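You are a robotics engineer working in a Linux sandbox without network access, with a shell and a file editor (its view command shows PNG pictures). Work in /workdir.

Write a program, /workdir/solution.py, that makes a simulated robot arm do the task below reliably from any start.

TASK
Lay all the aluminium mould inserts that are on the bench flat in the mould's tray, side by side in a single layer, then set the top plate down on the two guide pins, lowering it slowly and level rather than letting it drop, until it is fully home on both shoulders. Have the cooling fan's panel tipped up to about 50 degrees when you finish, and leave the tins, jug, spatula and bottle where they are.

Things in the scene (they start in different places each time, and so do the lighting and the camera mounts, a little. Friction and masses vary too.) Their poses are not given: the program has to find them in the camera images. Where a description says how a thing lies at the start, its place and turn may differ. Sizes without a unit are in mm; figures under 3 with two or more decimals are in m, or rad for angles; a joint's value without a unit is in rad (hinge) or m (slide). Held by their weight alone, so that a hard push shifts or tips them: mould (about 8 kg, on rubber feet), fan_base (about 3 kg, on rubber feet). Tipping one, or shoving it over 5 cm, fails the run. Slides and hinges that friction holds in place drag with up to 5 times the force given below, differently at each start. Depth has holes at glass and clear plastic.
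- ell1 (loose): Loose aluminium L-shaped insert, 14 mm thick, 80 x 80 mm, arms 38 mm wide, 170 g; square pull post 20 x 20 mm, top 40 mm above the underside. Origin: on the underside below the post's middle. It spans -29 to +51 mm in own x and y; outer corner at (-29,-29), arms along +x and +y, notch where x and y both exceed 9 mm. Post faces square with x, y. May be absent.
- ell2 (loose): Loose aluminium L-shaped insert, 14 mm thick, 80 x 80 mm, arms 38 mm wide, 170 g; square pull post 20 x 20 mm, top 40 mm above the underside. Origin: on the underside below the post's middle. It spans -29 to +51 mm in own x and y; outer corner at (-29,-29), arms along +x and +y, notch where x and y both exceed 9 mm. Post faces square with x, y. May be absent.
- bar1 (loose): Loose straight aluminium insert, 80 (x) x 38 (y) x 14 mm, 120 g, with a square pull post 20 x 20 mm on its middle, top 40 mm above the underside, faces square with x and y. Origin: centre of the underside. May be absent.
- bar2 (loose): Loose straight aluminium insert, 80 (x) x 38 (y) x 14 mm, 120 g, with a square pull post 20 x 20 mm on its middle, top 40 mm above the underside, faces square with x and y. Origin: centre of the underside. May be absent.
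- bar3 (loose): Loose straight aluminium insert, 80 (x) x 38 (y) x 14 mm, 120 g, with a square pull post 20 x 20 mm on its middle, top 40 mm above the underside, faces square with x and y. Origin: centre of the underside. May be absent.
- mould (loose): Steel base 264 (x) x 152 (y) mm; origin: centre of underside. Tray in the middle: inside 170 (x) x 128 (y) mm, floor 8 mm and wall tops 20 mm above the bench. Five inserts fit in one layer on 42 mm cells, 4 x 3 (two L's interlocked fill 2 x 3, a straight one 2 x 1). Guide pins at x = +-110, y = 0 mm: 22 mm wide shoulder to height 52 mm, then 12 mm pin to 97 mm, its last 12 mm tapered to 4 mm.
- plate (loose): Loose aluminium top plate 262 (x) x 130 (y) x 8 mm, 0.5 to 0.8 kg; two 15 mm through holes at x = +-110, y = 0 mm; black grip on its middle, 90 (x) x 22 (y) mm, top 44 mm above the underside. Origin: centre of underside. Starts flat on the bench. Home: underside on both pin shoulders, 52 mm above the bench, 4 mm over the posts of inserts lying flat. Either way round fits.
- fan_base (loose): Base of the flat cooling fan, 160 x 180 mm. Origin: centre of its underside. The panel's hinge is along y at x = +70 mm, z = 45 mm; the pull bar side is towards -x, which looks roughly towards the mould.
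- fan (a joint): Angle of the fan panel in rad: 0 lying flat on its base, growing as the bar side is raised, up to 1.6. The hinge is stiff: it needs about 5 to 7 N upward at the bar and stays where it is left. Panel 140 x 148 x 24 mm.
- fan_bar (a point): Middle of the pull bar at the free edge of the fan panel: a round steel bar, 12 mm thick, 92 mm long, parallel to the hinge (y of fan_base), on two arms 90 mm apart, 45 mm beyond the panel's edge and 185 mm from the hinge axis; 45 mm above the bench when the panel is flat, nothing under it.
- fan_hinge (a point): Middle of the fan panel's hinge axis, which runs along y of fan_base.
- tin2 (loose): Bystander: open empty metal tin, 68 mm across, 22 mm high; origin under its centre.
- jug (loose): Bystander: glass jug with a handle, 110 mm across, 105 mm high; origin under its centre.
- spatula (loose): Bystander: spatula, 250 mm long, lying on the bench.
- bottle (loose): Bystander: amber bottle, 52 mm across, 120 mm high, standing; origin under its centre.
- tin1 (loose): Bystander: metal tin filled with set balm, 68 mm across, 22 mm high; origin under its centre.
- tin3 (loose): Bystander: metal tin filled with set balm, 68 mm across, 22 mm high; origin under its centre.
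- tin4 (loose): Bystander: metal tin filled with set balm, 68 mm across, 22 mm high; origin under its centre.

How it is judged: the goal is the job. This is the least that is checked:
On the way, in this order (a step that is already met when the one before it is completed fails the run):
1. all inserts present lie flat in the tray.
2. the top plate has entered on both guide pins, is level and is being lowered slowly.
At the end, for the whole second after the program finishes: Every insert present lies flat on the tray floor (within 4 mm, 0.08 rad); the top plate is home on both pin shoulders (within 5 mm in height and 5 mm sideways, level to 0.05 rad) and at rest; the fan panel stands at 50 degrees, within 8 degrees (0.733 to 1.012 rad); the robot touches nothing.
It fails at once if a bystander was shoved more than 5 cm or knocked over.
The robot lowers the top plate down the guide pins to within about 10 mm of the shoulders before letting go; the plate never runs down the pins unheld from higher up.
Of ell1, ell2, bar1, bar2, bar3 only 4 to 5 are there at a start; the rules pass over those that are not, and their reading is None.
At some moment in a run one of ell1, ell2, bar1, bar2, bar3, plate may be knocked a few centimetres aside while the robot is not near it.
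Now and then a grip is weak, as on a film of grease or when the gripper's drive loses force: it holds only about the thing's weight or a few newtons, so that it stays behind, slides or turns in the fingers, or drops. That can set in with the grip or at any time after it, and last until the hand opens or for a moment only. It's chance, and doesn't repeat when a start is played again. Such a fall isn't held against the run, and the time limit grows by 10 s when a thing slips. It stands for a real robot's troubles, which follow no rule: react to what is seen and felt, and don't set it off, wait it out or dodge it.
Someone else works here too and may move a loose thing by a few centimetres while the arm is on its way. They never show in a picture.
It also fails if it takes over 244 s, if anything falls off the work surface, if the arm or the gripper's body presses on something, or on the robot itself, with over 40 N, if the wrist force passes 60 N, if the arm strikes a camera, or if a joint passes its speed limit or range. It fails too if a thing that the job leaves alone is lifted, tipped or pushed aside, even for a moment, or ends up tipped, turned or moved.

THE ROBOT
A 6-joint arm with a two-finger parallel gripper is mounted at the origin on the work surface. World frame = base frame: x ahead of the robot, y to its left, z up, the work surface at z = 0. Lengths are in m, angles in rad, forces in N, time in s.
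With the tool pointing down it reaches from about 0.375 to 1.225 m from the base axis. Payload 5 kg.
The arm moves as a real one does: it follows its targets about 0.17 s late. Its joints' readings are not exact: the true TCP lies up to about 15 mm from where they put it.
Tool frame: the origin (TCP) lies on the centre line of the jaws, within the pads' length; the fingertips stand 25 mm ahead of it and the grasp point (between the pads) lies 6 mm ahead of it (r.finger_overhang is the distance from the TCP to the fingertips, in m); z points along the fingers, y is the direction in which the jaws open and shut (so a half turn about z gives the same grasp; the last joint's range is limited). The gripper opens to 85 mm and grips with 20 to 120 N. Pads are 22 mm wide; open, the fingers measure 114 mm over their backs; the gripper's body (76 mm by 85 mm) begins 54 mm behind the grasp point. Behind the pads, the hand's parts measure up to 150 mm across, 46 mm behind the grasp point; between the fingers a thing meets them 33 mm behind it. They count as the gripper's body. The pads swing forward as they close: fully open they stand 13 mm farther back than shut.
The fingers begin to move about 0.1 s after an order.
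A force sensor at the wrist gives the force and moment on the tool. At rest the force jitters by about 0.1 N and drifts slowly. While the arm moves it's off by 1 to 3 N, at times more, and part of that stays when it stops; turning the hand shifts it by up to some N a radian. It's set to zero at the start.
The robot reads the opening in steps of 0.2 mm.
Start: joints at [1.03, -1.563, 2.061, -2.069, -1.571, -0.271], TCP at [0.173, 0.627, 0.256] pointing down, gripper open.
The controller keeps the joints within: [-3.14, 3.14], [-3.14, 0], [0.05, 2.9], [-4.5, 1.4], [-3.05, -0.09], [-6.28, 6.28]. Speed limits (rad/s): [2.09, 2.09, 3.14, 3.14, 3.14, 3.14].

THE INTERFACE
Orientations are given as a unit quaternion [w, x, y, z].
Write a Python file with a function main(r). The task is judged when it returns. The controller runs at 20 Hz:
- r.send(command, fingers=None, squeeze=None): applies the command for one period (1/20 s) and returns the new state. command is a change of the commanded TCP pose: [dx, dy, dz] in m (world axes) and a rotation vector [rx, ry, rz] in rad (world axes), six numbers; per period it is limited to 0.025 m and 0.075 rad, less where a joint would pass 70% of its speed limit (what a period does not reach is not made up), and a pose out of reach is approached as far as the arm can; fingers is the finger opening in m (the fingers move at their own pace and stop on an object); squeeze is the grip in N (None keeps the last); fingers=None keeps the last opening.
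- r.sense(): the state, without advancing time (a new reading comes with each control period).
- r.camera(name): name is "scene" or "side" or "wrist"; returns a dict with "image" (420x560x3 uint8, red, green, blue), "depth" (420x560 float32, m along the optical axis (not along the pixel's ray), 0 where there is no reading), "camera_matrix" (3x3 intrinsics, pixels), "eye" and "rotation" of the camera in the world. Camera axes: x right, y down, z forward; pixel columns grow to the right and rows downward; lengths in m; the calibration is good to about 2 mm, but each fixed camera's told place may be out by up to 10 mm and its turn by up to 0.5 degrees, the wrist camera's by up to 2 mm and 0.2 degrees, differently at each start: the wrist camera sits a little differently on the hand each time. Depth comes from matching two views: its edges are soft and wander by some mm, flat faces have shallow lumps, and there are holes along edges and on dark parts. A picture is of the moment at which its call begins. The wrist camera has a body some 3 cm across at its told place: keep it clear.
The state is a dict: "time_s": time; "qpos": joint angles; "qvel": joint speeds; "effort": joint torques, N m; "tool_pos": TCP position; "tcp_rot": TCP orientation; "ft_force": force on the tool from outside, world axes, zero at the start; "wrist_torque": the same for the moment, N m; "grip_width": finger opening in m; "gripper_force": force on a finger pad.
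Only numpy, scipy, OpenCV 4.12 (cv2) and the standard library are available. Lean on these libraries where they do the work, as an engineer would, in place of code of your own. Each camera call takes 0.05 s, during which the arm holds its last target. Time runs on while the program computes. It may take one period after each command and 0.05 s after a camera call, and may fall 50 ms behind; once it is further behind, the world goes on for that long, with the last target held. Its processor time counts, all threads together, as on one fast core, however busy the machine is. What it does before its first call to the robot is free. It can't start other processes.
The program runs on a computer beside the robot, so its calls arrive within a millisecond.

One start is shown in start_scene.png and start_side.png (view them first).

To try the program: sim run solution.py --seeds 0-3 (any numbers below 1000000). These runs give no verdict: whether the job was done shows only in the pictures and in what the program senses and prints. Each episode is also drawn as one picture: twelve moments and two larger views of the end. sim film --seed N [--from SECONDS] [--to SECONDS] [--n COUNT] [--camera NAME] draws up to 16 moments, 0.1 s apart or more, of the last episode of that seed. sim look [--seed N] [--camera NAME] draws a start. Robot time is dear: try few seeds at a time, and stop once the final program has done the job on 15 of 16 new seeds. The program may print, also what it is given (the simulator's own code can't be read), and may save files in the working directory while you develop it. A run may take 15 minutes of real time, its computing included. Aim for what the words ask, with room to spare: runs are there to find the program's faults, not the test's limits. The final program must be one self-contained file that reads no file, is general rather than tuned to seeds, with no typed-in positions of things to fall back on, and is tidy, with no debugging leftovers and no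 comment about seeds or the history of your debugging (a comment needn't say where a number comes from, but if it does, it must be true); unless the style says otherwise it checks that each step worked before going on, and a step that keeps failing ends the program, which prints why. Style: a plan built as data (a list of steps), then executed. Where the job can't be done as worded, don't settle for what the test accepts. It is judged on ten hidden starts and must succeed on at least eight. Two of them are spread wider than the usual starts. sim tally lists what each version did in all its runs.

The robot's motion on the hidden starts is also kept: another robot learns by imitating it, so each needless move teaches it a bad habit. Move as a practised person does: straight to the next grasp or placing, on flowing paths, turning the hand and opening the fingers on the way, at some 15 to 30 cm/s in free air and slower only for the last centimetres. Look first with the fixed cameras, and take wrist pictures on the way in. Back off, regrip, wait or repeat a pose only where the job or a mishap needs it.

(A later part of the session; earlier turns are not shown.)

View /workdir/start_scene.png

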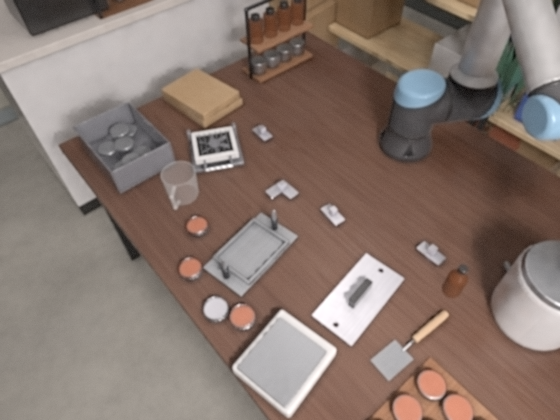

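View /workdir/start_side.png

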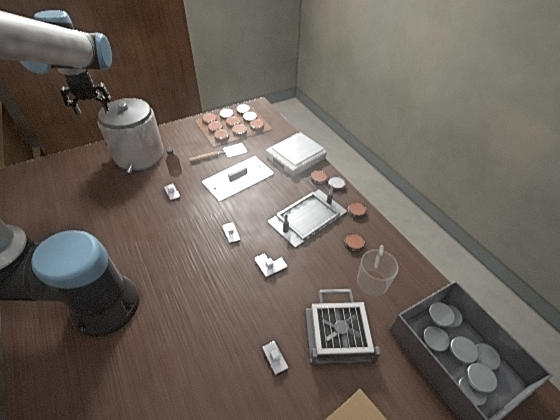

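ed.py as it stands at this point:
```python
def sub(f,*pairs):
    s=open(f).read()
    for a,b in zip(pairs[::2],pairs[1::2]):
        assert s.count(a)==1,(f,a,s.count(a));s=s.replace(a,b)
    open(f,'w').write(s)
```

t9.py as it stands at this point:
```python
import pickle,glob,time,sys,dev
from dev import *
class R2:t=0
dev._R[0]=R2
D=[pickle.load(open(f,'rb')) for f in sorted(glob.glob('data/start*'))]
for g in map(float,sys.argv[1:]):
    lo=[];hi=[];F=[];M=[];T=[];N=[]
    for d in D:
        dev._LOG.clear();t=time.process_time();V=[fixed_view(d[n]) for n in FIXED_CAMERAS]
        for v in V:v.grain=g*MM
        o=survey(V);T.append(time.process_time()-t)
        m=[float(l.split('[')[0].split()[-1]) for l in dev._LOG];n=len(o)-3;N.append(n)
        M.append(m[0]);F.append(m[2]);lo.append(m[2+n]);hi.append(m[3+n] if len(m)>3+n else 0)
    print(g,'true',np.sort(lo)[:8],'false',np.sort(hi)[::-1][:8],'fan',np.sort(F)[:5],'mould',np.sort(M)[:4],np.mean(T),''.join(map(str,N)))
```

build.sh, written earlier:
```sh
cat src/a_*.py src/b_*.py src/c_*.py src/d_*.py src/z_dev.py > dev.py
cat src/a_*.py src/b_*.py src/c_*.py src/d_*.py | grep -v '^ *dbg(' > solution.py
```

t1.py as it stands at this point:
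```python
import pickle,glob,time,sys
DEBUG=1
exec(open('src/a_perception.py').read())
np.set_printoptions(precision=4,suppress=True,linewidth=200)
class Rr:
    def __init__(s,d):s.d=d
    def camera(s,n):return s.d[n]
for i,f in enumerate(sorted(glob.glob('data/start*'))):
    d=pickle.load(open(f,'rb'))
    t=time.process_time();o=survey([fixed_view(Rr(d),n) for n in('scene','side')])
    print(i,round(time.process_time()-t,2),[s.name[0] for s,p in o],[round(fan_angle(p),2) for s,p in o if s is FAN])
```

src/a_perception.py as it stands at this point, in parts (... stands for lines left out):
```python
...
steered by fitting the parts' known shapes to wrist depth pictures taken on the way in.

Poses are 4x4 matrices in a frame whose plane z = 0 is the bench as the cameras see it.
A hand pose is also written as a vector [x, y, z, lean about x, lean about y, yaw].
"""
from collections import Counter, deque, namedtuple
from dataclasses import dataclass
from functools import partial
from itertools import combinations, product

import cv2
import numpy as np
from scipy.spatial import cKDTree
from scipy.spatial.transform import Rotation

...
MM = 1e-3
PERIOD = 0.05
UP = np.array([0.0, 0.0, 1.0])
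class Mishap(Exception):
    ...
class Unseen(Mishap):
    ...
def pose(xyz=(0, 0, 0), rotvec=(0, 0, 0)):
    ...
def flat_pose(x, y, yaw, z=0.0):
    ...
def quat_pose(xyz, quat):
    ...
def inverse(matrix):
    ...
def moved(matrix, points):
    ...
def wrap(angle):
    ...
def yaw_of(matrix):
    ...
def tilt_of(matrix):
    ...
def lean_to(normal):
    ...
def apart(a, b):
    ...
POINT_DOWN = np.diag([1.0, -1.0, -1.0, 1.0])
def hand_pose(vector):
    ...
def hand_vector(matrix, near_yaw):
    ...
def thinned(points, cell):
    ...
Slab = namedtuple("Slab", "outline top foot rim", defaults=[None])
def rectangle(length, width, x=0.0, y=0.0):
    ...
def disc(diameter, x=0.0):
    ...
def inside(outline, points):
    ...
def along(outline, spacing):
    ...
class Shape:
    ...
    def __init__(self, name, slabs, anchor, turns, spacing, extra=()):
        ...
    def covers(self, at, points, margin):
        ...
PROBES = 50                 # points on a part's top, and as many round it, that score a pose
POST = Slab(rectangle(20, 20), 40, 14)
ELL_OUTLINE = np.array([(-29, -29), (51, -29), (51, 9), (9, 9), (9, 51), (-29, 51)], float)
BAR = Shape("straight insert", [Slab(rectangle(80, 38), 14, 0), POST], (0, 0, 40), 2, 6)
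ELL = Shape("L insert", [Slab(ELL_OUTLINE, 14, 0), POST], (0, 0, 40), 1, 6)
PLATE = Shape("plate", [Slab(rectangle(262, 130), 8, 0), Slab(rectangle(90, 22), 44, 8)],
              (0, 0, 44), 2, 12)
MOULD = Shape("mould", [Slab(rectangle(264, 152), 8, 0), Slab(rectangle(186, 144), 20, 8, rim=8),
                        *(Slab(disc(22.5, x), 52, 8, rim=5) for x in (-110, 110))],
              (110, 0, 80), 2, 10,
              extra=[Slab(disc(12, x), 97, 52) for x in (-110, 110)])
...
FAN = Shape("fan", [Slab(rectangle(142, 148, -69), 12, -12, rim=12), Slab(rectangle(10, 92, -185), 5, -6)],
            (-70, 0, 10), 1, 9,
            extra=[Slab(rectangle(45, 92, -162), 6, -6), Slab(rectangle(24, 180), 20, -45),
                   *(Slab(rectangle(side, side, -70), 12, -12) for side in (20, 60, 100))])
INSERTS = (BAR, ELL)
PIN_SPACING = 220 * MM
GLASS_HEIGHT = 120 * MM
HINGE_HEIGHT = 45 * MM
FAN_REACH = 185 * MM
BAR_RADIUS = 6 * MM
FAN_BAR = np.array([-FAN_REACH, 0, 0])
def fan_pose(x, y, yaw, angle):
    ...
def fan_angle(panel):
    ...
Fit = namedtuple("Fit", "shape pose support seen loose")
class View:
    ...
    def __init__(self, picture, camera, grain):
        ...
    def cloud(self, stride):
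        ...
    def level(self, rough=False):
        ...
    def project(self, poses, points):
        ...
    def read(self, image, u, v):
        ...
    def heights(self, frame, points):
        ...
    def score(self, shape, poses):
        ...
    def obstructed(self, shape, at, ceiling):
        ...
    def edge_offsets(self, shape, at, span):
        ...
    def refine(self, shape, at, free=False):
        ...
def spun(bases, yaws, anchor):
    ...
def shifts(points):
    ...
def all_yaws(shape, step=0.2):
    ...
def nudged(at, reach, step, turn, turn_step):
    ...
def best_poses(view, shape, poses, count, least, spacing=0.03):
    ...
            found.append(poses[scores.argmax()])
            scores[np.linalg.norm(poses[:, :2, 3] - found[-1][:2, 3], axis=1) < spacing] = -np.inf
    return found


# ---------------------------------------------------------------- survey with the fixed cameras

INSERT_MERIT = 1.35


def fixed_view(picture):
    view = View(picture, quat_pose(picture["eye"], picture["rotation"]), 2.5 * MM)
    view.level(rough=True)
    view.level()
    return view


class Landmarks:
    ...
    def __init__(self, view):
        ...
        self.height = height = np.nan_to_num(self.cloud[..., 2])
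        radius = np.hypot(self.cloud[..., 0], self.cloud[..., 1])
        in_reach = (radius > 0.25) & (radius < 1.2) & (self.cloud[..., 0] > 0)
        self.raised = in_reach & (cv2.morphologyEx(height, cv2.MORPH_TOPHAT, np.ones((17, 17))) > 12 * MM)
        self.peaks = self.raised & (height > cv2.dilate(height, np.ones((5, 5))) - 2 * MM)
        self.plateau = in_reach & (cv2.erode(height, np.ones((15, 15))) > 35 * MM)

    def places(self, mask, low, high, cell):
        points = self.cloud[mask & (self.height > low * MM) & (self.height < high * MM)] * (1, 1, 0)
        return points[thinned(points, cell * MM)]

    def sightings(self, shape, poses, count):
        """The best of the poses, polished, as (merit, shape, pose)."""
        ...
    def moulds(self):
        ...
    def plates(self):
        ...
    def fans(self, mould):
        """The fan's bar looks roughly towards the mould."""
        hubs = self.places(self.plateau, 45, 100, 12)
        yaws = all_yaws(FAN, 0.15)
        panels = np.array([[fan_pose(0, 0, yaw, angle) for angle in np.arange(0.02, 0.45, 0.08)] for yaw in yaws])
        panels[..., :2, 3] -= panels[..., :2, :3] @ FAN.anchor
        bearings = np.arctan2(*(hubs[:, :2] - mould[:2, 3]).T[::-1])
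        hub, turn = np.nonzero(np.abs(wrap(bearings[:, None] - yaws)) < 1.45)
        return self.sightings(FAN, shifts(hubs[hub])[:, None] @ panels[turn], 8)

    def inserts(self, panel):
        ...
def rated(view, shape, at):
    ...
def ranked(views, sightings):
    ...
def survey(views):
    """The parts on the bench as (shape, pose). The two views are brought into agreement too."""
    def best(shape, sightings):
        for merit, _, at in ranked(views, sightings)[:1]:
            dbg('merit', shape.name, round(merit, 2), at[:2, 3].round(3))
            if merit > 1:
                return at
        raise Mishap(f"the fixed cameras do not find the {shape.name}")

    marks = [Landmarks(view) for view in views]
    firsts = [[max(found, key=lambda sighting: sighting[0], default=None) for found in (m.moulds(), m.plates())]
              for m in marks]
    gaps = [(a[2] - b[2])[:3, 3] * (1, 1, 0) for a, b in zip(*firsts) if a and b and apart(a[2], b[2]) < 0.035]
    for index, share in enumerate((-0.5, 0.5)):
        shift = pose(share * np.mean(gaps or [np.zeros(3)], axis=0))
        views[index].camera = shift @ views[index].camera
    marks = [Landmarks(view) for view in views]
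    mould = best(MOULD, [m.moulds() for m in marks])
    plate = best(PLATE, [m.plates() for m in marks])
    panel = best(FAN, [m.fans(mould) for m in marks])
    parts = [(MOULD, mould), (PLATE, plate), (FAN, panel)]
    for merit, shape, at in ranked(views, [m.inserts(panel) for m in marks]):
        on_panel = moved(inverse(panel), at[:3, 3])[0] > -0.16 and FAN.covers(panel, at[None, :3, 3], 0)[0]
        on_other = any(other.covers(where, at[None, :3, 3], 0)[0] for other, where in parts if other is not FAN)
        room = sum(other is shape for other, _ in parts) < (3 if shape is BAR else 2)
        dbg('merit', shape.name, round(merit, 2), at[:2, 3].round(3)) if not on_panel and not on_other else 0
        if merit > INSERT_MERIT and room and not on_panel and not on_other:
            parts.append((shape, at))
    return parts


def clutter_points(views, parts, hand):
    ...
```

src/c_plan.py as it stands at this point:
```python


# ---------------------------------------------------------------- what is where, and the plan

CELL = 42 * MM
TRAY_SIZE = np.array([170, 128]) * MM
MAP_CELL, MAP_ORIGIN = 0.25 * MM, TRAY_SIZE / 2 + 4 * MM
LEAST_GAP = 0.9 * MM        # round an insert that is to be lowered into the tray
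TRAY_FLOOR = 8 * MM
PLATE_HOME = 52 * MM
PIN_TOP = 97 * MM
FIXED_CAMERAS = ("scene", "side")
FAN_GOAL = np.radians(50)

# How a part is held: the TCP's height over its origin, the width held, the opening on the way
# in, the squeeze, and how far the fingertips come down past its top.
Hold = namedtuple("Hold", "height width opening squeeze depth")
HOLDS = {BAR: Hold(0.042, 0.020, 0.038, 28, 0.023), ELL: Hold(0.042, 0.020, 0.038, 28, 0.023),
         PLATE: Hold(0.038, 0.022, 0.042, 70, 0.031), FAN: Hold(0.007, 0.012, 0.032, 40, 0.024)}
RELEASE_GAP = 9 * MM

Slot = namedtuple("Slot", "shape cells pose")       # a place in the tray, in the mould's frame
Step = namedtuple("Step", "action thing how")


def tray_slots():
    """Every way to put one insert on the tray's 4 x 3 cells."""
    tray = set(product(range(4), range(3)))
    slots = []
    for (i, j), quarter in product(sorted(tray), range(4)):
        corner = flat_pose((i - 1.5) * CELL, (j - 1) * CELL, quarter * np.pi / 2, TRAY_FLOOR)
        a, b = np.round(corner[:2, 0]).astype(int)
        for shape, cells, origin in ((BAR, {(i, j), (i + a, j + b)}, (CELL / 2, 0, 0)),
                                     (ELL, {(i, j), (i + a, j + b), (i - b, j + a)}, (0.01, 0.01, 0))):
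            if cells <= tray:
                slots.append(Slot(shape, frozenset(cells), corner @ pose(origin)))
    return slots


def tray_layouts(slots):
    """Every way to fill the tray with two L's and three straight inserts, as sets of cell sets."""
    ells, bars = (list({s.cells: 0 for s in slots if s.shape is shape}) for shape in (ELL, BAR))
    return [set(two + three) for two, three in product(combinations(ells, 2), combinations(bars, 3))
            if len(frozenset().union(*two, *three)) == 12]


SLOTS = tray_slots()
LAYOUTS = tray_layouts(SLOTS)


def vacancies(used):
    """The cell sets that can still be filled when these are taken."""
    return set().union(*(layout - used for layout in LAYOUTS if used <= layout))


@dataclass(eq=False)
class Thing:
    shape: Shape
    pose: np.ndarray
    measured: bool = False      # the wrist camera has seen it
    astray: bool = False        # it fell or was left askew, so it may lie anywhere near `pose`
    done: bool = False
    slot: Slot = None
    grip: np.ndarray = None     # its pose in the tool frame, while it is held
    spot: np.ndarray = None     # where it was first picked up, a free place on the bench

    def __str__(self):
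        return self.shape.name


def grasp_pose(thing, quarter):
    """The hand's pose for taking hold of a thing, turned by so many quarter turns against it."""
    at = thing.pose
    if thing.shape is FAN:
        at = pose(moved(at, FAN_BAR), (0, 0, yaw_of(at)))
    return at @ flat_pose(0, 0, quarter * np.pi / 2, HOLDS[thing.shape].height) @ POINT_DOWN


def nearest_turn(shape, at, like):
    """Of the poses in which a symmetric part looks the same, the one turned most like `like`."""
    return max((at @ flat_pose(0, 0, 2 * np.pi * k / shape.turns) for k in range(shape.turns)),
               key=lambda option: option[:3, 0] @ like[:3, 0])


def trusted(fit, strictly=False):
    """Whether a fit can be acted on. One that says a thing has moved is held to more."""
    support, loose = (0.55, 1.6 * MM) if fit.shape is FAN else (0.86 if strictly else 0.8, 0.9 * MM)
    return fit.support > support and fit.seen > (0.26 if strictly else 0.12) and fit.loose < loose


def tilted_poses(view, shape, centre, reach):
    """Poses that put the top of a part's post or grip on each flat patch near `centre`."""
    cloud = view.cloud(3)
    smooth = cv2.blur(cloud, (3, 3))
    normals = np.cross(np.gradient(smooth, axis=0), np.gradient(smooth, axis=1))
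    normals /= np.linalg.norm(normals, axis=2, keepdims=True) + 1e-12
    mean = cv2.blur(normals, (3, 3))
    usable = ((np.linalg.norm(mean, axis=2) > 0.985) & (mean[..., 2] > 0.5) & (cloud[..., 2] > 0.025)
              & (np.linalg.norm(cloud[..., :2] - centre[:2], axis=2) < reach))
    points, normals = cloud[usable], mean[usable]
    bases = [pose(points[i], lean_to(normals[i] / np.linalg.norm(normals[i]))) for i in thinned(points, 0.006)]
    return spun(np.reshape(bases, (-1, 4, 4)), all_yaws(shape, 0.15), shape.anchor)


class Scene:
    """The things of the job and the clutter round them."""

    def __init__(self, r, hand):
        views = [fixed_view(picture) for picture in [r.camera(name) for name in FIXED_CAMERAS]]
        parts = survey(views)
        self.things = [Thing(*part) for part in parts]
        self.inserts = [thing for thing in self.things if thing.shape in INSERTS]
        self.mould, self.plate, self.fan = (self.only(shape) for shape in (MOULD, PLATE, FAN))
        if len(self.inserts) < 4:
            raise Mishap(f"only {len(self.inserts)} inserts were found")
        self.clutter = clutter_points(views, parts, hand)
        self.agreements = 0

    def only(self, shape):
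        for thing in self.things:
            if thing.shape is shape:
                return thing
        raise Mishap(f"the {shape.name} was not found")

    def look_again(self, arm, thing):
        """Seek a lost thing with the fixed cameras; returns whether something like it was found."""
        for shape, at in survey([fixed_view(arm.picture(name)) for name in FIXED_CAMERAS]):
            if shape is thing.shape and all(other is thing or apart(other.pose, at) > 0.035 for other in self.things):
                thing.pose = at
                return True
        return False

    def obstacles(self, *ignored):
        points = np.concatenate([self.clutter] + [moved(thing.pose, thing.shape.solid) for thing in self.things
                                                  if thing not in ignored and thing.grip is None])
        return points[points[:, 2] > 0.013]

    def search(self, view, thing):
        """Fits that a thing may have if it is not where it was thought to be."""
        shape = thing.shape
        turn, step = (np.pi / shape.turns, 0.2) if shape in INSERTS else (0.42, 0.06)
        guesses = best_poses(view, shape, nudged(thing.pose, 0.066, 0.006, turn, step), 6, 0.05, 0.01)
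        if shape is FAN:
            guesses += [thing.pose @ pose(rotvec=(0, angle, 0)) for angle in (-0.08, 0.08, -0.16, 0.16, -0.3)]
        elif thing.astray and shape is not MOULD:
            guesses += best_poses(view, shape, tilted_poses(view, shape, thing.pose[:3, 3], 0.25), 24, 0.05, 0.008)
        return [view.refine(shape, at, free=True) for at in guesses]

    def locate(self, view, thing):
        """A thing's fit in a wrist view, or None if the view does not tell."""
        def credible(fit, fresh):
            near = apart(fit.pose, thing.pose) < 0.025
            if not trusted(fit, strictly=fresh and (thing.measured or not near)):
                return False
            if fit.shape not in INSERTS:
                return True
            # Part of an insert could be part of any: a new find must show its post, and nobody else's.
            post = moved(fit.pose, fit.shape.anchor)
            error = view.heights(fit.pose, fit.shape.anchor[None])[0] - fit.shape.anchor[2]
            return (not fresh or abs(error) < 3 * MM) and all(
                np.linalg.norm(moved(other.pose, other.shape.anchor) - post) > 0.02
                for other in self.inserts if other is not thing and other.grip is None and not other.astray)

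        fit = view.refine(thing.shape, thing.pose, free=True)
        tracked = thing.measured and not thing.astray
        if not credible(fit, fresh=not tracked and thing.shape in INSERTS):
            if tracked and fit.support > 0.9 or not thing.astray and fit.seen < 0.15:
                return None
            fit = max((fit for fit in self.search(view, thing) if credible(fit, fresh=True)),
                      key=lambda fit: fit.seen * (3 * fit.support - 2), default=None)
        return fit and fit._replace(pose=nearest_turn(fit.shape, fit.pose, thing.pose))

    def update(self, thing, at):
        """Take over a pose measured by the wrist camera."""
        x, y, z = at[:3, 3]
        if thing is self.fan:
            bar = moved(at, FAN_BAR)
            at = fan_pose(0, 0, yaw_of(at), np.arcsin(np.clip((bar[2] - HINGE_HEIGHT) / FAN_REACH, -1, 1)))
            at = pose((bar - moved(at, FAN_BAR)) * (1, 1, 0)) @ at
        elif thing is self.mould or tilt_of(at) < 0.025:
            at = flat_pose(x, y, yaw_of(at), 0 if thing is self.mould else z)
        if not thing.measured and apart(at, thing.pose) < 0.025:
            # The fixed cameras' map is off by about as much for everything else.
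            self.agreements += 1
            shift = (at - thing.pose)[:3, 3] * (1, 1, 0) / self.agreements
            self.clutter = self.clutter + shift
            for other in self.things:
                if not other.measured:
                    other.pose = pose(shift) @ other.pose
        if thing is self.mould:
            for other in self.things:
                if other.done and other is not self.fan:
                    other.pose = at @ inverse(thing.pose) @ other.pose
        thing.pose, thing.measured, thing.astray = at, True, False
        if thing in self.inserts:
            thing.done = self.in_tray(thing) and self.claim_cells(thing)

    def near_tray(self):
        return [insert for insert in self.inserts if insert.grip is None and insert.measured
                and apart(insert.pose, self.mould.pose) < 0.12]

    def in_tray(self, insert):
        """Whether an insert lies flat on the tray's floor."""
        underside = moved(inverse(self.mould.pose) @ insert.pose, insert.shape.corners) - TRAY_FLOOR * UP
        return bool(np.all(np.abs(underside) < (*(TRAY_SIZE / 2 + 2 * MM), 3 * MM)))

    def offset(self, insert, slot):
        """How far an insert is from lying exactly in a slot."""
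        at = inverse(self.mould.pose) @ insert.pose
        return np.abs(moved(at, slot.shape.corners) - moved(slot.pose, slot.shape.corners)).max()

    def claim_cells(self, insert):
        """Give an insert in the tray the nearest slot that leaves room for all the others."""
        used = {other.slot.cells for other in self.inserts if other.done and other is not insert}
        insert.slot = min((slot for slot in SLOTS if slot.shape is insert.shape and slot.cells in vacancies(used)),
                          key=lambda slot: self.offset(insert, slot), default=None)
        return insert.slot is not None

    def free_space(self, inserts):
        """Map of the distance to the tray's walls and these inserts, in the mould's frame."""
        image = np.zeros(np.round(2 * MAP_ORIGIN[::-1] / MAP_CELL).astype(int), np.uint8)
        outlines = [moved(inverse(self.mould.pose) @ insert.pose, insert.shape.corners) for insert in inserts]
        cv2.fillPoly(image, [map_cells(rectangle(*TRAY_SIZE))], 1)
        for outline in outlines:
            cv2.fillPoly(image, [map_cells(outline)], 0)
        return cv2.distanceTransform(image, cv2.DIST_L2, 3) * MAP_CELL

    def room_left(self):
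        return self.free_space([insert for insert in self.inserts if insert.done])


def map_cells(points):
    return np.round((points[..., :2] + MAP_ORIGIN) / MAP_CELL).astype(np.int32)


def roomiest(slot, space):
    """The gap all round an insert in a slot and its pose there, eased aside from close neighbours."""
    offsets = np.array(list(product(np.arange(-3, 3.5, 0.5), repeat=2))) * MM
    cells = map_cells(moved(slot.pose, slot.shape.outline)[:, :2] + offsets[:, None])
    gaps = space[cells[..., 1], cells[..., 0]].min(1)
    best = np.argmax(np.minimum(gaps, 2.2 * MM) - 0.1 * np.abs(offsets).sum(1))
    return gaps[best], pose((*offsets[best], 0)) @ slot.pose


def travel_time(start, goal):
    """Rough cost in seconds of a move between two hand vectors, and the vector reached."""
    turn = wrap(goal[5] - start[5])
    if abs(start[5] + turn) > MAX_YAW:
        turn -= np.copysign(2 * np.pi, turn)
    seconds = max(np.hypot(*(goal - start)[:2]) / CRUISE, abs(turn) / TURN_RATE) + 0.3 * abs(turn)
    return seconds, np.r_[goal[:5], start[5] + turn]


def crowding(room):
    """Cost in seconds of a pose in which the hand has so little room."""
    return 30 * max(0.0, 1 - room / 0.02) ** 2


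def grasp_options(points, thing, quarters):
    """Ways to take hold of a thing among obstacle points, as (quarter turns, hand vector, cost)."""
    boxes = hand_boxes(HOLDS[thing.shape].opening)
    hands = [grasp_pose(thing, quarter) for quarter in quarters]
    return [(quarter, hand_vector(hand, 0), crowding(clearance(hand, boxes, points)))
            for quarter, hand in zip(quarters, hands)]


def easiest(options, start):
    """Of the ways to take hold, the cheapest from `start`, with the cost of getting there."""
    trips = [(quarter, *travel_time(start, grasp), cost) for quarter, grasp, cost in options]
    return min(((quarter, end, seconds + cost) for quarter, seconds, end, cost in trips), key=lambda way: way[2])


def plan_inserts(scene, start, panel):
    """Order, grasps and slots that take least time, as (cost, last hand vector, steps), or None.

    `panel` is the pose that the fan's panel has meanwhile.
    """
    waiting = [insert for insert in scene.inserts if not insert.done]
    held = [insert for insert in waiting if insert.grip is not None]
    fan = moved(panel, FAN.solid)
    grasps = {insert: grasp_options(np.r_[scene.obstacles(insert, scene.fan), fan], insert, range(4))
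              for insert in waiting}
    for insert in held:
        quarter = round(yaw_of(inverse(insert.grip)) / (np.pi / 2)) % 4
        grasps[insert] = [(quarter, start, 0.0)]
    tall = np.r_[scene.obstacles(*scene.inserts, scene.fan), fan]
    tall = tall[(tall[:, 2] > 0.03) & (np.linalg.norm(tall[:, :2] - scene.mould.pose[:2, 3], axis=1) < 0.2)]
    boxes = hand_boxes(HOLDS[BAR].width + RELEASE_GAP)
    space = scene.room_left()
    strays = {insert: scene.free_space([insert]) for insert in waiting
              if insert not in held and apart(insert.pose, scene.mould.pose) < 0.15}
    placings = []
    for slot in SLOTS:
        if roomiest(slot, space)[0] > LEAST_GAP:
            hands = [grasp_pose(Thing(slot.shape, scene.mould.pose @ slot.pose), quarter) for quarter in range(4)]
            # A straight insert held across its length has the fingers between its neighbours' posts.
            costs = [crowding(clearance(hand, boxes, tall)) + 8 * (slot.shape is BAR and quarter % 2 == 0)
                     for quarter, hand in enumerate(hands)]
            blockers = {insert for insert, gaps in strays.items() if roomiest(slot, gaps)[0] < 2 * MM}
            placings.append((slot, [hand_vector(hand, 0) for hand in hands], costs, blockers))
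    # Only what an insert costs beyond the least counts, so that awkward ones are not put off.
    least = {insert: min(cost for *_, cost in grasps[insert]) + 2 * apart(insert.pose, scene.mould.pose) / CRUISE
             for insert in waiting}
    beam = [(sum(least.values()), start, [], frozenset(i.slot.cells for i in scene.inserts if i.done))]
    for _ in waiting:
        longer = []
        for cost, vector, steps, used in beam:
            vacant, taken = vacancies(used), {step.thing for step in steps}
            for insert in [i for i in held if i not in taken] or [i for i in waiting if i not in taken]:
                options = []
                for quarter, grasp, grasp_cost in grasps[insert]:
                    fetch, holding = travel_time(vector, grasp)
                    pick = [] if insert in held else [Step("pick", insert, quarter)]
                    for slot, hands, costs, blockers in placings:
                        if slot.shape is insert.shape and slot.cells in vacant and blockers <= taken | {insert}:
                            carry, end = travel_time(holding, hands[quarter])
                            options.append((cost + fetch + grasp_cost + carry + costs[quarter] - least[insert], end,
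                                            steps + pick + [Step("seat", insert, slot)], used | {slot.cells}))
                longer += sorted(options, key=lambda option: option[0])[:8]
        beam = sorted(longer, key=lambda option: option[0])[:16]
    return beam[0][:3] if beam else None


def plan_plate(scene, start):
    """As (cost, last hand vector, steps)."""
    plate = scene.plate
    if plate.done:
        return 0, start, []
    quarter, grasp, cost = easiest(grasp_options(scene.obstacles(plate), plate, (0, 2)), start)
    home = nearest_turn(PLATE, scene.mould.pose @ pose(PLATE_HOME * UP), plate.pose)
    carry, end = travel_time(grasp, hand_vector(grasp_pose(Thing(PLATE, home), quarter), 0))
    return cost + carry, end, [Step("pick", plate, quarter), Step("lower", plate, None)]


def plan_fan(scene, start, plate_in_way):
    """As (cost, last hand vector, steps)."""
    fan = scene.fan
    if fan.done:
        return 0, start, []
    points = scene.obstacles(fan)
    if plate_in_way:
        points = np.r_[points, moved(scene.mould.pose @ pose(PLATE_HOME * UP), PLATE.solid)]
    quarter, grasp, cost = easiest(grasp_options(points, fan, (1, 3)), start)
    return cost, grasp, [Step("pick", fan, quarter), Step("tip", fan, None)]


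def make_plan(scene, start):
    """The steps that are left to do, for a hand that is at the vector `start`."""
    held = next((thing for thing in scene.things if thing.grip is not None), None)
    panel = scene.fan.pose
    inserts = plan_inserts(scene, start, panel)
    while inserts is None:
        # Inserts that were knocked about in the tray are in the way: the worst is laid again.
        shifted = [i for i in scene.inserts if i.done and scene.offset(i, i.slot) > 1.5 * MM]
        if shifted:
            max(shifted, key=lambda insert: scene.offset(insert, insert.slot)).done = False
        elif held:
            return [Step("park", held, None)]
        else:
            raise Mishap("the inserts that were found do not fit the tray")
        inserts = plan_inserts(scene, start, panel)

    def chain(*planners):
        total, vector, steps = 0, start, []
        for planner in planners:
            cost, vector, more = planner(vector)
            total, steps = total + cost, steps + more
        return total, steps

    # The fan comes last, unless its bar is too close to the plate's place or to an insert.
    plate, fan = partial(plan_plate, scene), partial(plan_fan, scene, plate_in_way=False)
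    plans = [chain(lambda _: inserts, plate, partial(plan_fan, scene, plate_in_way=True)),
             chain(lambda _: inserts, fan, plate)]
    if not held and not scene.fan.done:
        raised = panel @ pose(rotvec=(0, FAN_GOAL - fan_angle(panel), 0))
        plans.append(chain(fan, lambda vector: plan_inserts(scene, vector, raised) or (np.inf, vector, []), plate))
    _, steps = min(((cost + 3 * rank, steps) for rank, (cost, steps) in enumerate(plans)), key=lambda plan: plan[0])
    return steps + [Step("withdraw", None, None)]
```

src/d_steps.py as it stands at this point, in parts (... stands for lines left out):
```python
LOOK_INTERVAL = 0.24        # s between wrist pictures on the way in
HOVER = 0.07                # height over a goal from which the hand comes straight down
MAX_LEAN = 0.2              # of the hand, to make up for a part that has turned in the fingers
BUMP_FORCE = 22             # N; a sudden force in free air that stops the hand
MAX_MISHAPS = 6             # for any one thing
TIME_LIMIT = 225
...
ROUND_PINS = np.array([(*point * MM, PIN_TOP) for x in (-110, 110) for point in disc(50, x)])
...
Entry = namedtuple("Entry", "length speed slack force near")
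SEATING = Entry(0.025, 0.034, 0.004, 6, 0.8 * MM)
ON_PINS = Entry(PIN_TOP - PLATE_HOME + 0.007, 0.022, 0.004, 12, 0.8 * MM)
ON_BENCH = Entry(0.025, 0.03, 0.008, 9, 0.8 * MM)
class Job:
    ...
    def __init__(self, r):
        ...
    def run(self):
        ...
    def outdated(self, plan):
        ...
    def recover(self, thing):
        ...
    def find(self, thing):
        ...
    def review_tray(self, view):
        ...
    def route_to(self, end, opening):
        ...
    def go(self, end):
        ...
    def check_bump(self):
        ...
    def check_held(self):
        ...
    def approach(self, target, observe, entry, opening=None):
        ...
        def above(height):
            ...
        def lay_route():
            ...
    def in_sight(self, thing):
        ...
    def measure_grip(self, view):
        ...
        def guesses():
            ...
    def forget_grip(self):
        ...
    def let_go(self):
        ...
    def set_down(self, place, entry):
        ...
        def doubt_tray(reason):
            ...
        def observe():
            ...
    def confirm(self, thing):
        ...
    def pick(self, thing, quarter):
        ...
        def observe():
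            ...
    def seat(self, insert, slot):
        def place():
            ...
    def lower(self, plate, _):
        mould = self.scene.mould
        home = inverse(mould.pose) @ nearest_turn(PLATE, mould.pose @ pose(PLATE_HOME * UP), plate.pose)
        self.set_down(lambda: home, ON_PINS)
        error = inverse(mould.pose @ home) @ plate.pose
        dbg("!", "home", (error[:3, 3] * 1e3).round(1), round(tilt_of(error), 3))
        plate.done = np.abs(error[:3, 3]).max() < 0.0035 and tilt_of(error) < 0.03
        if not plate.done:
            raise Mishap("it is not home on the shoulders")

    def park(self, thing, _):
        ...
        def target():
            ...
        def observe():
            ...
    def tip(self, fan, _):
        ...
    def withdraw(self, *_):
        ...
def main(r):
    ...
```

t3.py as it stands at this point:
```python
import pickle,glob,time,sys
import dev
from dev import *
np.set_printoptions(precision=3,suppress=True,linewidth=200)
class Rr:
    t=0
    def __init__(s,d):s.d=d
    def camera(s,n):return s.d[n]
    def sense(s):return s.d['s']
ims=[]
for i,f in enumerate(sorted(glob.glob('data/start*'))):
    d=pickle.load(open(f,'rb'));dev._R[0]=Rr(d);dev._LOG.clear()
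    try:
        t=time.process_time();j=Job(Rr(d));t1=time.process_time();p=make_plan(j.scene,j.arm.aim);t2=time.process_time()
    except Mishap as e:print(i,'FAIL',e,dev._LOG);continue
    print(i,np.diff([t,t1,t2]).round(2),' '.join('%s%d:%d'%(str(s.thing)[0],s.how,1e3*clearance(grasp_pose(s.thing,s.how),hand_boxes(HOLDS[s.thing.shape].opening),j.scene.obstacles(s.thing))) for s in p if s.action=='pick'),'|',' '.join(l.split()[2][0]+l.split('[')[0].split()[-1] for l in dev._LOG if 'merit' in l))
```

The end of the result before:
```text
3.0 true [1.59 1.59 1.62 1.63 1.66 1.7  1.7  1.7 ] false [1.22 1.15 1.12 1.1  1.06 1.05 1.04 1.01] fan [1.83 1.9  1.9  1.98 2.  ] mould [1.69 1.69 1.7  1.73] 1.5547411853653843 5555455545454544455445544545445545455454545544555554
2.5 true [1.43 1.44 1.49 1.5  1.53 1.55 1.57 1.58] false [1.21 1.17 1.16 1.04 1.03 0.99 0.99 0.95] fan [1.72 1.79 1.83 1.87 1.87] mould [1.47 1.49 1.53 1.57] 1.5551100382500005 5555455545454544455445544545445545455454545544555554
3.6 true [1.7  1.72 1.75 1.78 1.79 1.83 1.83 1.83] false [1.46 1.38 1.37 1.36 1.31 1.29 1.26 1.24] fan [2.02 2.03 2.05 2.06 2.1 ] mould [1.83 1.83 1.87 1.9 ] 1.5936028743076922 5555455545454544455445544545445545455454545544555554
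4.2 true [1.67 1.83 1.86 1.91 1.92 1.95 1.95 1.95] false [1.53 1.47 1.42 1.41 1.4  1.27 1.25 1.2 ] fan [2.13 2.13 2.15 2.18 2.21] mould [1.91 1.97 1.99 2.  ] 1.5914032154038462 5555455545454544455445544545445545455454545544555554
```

```bash
cd /workdir; python3 - <<'E'
from ed import sub
sub('src/a_perception.py',"INSERT_MERIT = 1.35","INSERT_MERIT = 1.4          # the least that a sighting of an insert must earn in the two views together",
"picture[\"rotation\"]), 2.5 * MM)","picture[\"rotation\"]), 3 * MM)",
'''    marks = [Landmarks(view) for view in views]
    firsts = [[max(found, key=lambda sighting: sighting[0], default=None) for found in (m.moulds(), m.plates())]
              for m in marks]
    gaps = [(a[2] - b[2])[:3, 3] * (1, 1, 0) for a, b in zip(*firsts) if a and b and apart(a[2], b[2]) < 0.035]
    for index, share in enumerate((-0.5, 0.5)):
        shift = pose(share * np.mean(gaps or [np.zeros(3)], axis=0))
        views[index].camera = shift @ views[index].camera
    marks = [Landmarks(view) for view in views]
''','''    marks = [Landmarks(view) for view in views]
    firsts = [[max(found, key=lambda sighting: sighting[0], default=None) for found in (m.moulds(), m.plates())]
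              for m in marks]
    gaps = [(a[2] - b[2])[:3, 3] * (1, 1, 0) for a, b in zip(*firsts) if a and b and apart(a[2], b[2]) < 0.035]
    for mark, share in zip(marks, (-0.5, 0.5)):
        mark.shift(share * np.mean(gaps or [np.zeros(3)], axis=0))
''',
"    def places(self",'''    def shift(self, offset):
        self.cloud += offset
        self.view.camera = pose(offset) @ self.view.camera

    def places(self''',
"self.plateau, 45, 100, 12)","self.plateau, 45, 100, 14)","np.arange(0.02, 0.45, 0.08)","np.arange(0.04, 0.45, 0.1)")
s=open('src/c_plan.py').read()
a=s.index('def grasp_options');b=s.index('def easiest')
s=s[:a]+'''def overhang_room(shape, at, points):
    """Twice the distance sideways from a part to the nearest thing that stands higher than its body."""
    near = points[(points[:, 2] > at[2, 3] + 0.03) & (np.abs(points[:, :2] - at[:2, 3]).max(1) < 0.16)]
    return 2 * cKDTree(moved(at, shape.solid)[:, :2]).query(near[:, :2])[0].min(initial=0.1)


def grasp_options(points, thing):
    """Ways to take hold of a thing among obstacle points, as (grasp, hand vector, cost)."""
    hold = HOLDS[thing.shape]
    boxes = hand_boxes(hold.opening)
    trapped = 0 if thing.shape is FAN else crowding(overhang_room(thing.shape, thing.pose, points))
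    hands = [grasp_pose(thing, grasp) for grasp in hold.grasps]
    return [(grasp, hand_vector(hand, 0), crowding(clearance(hand, boxes, points)) + trapped + 30 * abs(grasp.shift))
            for grasp, hand in zip(hold.grasps, hands)]


'''+s[b:]
a=s.index('def plan_plate');b=s.index('def make_plan')
s=s[:a]+'''def plan_plate(scene, start):
    """As (cost, last hand vector, steps)."""
    plate = scene.plate
    if plate.done:
        return 0, start, []
    grasp, holding, cost = easiest(grasp_options(scene.obstacles(plate), plate), start)
    home = nearest_turn(PLATE, scene.plate_home, plate.pose)
    carry, end = travel_time(holding, hand_vector(grasp_pose(Thing(PLATE, home), grasp), 0))
    return cost + carry, end, [Step("pick", plate, grasp), Step("lower", plate, None)]


def plan_fan(scene, start, before):
    """As (cost, last hand vector, steps), with things where the steps `before` will have left them."""
    fan, mould = scene.fan, scene.mould
    if fan.done:
        return 0, start, []
    points, extra = [scene.obstacles(fan, *(step.thing for step in before))], 0
    for action, thing, slot in before:
        if action == "seat":
            points.append(moved(mould.pose @ slot.pose, thing.shape.solid))
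        elif action == "lower":
            points.append(moved(scene.plate_home, PLATE.solid))
            extra = crowding(overhang_room(PLATE, mould.pose, moved(fan.pose, FAN.solid)))
    grasp, end, cost = easiest(grasp_options(np.concatenate(points), fan), start)
    return cost + extra, end, [Step("pick", fan, grasp), Step("tip", fan, None)]


'''+s[b:]
a=s.index('    def chain(*planners)')
s=s[:a]+'''    raised = panel @ pose(rotvec=(0, FAN_GOAL - fan_angle(panel), 0))
    # The fan comes last, unless its bar is too close to the plate's place or to an insert.
    orders = [("inserts", "plate", "fan"), ("inserts", "fan", "plate"), ("fan", "inserts", "plate")]
    best = np.inf, []
    for rank, order in enumerate(orders[:1 if scene.fan.done else 2 if held else 3]):
        total, vector, steps = 3 * rank, start, []
        for job in order:
            if job == "inserts":
                part = (plan_inserts(scene, vector, raised) or (np.inf, vector, [])) if steps else inserts
            else:
                part = plan_plate(scene, vector) if job == "plate" else plan_fan(scene, vector, steps)
            total, vector, steps = total + part[0], part[1], steps + part[2]
        if total < best[0]:
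            best = total, steps
    return best[1] + [Step("withdraw", None, None)]
'''
open('src/c_plan.py','w').write(s)
sub('src/c_plan.py',
"        inserts = plan_inserts(scene, start, panel)\n\n    raised","        inserts = plan_inserts(scene, start, panel)\n    raised",
'''    trips = [(quarter, *travel_time(start, grasp), cost) for quarter, grasp, cost in options]
    return min(((quarter, end, seconds + cost) for quarter, seconds, end, cost in trips), key=lambda way: way[2])''',
'''    trips = [(grasp, *travel_time(start, hand), cost) for grasp, hand, cost in options]
    return min(((grasp, end, seconds + cost) for grasp, seconds, end, cost in trips), key=lambda way: way[2])''',
'''    grasps = {insert: grasp_options(np.r_[scene.obstacles(insert, scene.fan), fan], insert, range(4))
              for insert in waiting}
''','''    grasps = {insert: grasp_options(np.r_[scene.obstacles(insert, scene.fan), fan], insert) for insert in waiting}
''',"[(quarter, start, 0.0)]","[(Grasp(quarter), start, 0.0)]",
'''            hands = [grasp_pose(Thing(slot.shape, scene.mould.pose @ slot.pose), quarter) for quarter in range(4)]
''','''            seated = Thing(slot.shape, scene.mould.pose @ slot.pose)
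            hands = [grasp_pose(seated, Grasp(quarter)) for quarter in range(4)]
            overhung = crowding(overhang_room(slot.shape, seated.pose, tall))
''',"costs = [crowding(clearance(hand, boxes, tall)) + 8","costs = [crowding(clearance(hand, boxes, tall)) + overhung + 8",
"for quarter, grasp, grasp_cost in grasps[insert]:\n                    fetch, holding = travel_time(vector, grasp)","for grasp, hand, grasp_cost in grasps[insert]:\n                    fetch, holding = travel_time(vector, hand)",
'Step("pick", insert, quarter)','Step("pick", insert, grasp)',
'''                            carry, end = travel_time(holding, hands[quarter])
                            options.append((cost + fetch + grasp_cost + carry + costs[quarter] - least[insert], end,
                                            steps + pick + [Step("seat", insert, slot)], used | {slot.cells}))''',
'''                            carry, end = travel_time(holding, hands[grasp.quarter])
                            extra = fetch + grasp_cost + carry + costs[grasp.quarter] - least[insert]
                            options.append((cost + extra, end, steps + pick + [Step("seat", insert, slot)],
                                            used | {slot.cells}))''',
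'''def grasp_pose(thing, quarter):
    """The hand's pose for taking hold of a thing, turned by so many quarter turns against it."""''','''def grasp_pose(thing, grasp):
    """The hand's pose for taking hold of a thing."""''',
"flat_pose(0, 0, quarter * np.pi / 2, HOLDS[thing.shape].height)","flat_pose(0, grasp.shift, grasp.quarter * np.pi / 2, HOLDS[thing.shape].height)",
'''# How a part is held: the TCP's height over its origin, the width held, the opening on the way
# in, the squeeze, and how far the fingertips come down past its top.
Hold = namedtuple("Hold", "height width opening squeeze depth")
HOLDS = {BAR: Hold(0.042, 0.020, 0.038, 28, 0.023), ELL: Hold(0.042, 0.020, 0.038, 28, 0.023),
         PLATE: Hold(0.038, 0.022, 0.042, 70, 0.031), FAN: Hold(0.007, 0.012, 0.032, 40, 0.024)}
''','''# The hand against a part: turned by so many quarter turns, and shifted along the part's y.
Grasp = namedtuple("Grasp", "quarter shift", defaults=[0.0])
# How a part is held: the TCP's height over it, the width held, the opening on the way in, the
# squeeze, how far the fingertips come down past its top, and the grasps to choose from.
Hold = namedtuple("Hold", "height width opening squeeze depth grasps")
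BY_POST = Hold(0.042, 0.020, 0.038, 28, 0.023, [Grasp(quarter) for quarter in range(4)])
HOLDS = {BAR: BY_POST, ELL: BY_POST,
         PLATE: Hold(0.038, 0.022, 0.042, 70, 0.031, [Grasp(0), Grasp(2)]),
         FAN: Hold(0.007, 0.012, 0.030, 40, 0.024,
                   [Grasp(*choice) for choice in product((1, 3), (0, -0.013, 0.013, -0.026, 0.026))])}
''',
"    def obstacles(self",'''    @property
    def plate_home(self):
        return self.mould.pose @ pose(PLATE_HOME * UP)

    def obstacles(self''',
'''        self.mould, self.plate, self.fan = (self.only(shape) for shape in (MOULD, PLATE, FAN))
''','''        self.mould, self.plate, self.fan = self.things[:3]
''','''    def only(self, shape):
        for thing in self.things:
            if thing.shape is shape:
                return thing
        raise Mishap(f"the {shape.name} was not found")

''','')
sub('src/a_perception.py',"from functools import partial\n","",'"""The parts on the bench as (shape, pose). The two views are brought into agreement too."""','"""The mould, plate, fan and inserts as (shape, pose). The two views are brought into agreement too."""')
s=open('src/d_steps.py').read().replace("quarter","grasp")
open('src/d_steps.py','w').write(s)
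sub('src/d_steps.py',"nearest_turn(PLATE, mould.pose @ pose(PLATE_HOME * UP), plate.pose)","nearest_turn(PLATE, self.scene.plate_home, plate.pose)",
'''        try:
            if not self.approach(lambda: grasp_pose(thing, grasp), observe,
                                 Entry(hold.depth + 0.005, 0.07, 0.007, 10, 0.006), hold.opening):
''','''        tight = clearance(grasp_pose(thing, grasp), boxes, scene.obstacles(thing)) < 0.012
        entry = Entry(hold.depth + 0.005, *((0.03, 0.003, 7, 0.003) if tight else (0.07, 0.007, 10, 0.006)))
        try:
            if not self.approach(lambda: grasp_pose(thing, grasp), observe, entry, hold.opening):
''')
sub('t3.py',"'%s%d:%d'%(str(s.thing)[0],s.how,","'%s%d%s:%d'%(str(s.thing)[0],s.how.quarter,'(%d)'%(s.how.shift*1e3) if s.how.shift else '',")
E
sh build.sh; OMP_NUM_THREADS=1 python3 t3.py | cut -d'|' -f1;  OMP_NUM_THREADS=1 python3 t9.py 3
```

```text
0 [1.37 0.21] s1:22 s1:46 L2:39 L1:35 s0:70 p2:54 f3:62 
1 [1.31 0.24] f1:20 s3:59 L0:25 s3:69 L3:79 s2:14 p2:76 
2 [1.35 0.21] s3:22 L3:46 s3:35 L0:46 s1:48 p2:67 f3:85 
3 [1.26 0.22] L1:58 s3:44 s3:46 L2:33 s2:61 p0:67 f1:94 
4 [1.42 0.2 ] L3:44 s1:38 s1:38 s1:78 p2:43 f3:59 
5 [1.32 0.22] s1:57 L1:85 s1:32 L0:45 s0:29 p0:54 f3:33 
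6 [1.55 0.23] s1:37 s1:56 s1:22 L0:31 L2:80 p0:73 f1:38 
7 [1.33 0.22] f1(-13):24 s3:32 s1:0 L0:46 L3:46 s2:55 p2:76 
8 [1.22 0.21] s3:22 s1:31 s3:86 L2:49 f3(-26):20 p0:77 
9 [1.24 0.23] s3:64 L1:60 L3:47 s1:13 s1:8 p0:78 f3:75 
10 [1.34 0.2 ] L3:22 s3:57 s3:42 s0:43 p0:75 f3:82 
11 [1.31 0.23] s1:22 s1:22 s1:85 L0:62 L3:48 p2:86 f1:48 
12 [1.12 0.19] L3:59 s1:51 s1:46 L3:46 p0:87 f1:63 
13 [1.31 0.22] f1:27 L2:2 s1:21 s1:43 L0:64 s1:72 p0:65 
14 [1.27 0.2 ] s3:65 L3:71 s1:31 L0:17 p0:91 f3:39 
15 [1.43 0.19] L1:46 s3:43 s3:46 L3:55 p0:73 f3:41 
16 [1.43 0.2 ] L0:80 s3:72 s3:16 L2:27 p2:72 f1:25 
17 [1.34 0.22] f3(26):17 s1:32 s3:53 L1:22 L0:40 s2:20 p0:76 
18 [1.35 0.22] L0:68 s1:42 s1:26 L0:38 s3:71 p0:44 f1:66 
19 [1.32 0.2 ] L0:22 s1:40 s1:43 L1:37 p2:100 f1:38 
20 [1.25 0.2 ] s3:58 s3:50 L1:54 s0:48 p0:52 f3:86 
21 [1.4  0.24] s1:76 s1:46 s3:46 L3:58 L2:68 p0:64 f3:63 
22 [1.59 0.27] L1:48 s3:46 s3:48 L3:57 s0:54 p2:60 f1:34 
23 [1.52 0.23] s1:22 s3:22 s1:35 L0:58 p2:72 f1:59 
24 [1.6 0.2] L2:72 s3:40 s3:35 s3:26 p0:74 f1:58 
25 [1.24 0.23] f3:64 s1:42 s1:46 L1:62 L2:22 s2:45 p2:55 
26 [1.36 0.22] L2:41 s3:36 s3:56 s2:63 p2:47 f3:37 
27 [1.48 0.24] f1:36 s3:58 L0:0 s3:38 L2:35 s3:46 p2:84 
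28 [1.44 0.23] s3:11 s3:47 s3:40 L2:46 p2:69 f3:28 
29 [1.48 0.2 ] L2:100 s1:61 s1:24 L1:23 p2:90 f1:44 
30 [1.3  0.23] s1:38 s1:42 s1:37 L1:50 L2:44 p0:75 f3:47 
31 [1.44 0.23] s1:43 L2:37 s1:41 L3:62 s2:64 p2:72 f1:45 
32 [1.43 0.2 ] f1:41 s3:8 L1:40 s3:10 L1:46 p2:94 
33 [1.47 0.22] s3:12 L3:33 s1:66 L1:44 s2:44 p0:66 f3:48 
34 [1.29 0.19] L0:90 s1:37 s1:46 s1:52 p2:69 f3:100 
35 [1.37 0.22] f1(-26):7 s3:0 L1:73 s3:64 L3:77 s3:27 p2:100 
36 [1.34 0.23] s3:22 s1:97 L2:26 L0:33 s0:14 p2:73 f1:44 
37 [1.33 0.21] f1:35 s3:63 s1:32 s3:66 L3:41 p2:60 
38 [1.34 0.22] s3:57 s1:49 L0:73 L2:19 s2:25 p2:100 f1:39 
39 [1.38 0.21] L3:93 s1:19 s1:28 s0:30 p2:31 f3:45 
40 [1.25 0.22] f1(-26):19 L1:73 s3:46 s1:46 L1:41 s2:0 p0:85 
41 [1.26 0.19] L1:66 s3:29 s3:71 L1:49 p2:48 f3:59 
42 [1.3  0.23] L3:65 s1:45 s1:85 L0:49 s2:42 p0:44 f1:19 
43 [1.45 0.23] s1:25 s3:53 s1:69 L1:94 L3:43 p2:72 f1:55 
44 [1.41 0.19] f1:64 L1:46 s3:82 s1:26 s2:20 p2:74 
45 [1.27 0.19] L3:46 s1:46 s3:45 L2:45 p2:93 f1:57 
46 [1.34 0.22] L1:51 s1:21 s1:36 L2:60 s2:22 p0:95 f1:91 
47 [1.28 0.24] f1:16 s3:24 s3:46 s1:45 L3:39 L0:45 p0:51 
48 [1.3  0.22] s1:55 s3:66 L2:57 L1:58 s2:67 p0:98 f3(26):18 
49 [1.4  0.23] f1:45 s3:85 s3:48 L3:48 L3:50 s0:51 p0:60 
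50 [1.33 0.21] s3:8 s3:26 L2:55 s0:76 L0:34 p0:73 f3:52 
51 [1.35 0.18] s1:84 s3:19 L2:100 s0:54 p0:71 f1:52 
3.0 true [1.59 1.6  1.62 1.62 1.65 1.69 1.7  1.71] false [1.21 1.21 1.19 1.18 1.18 1.11 1.11 1.01] fan [1.32 1.7  1.8  1.94 1.94] mould [1.64 1.67 1.68 1.7 ] 1.2812060770576919 5555455545454544455445544545445545455454545544555554
```

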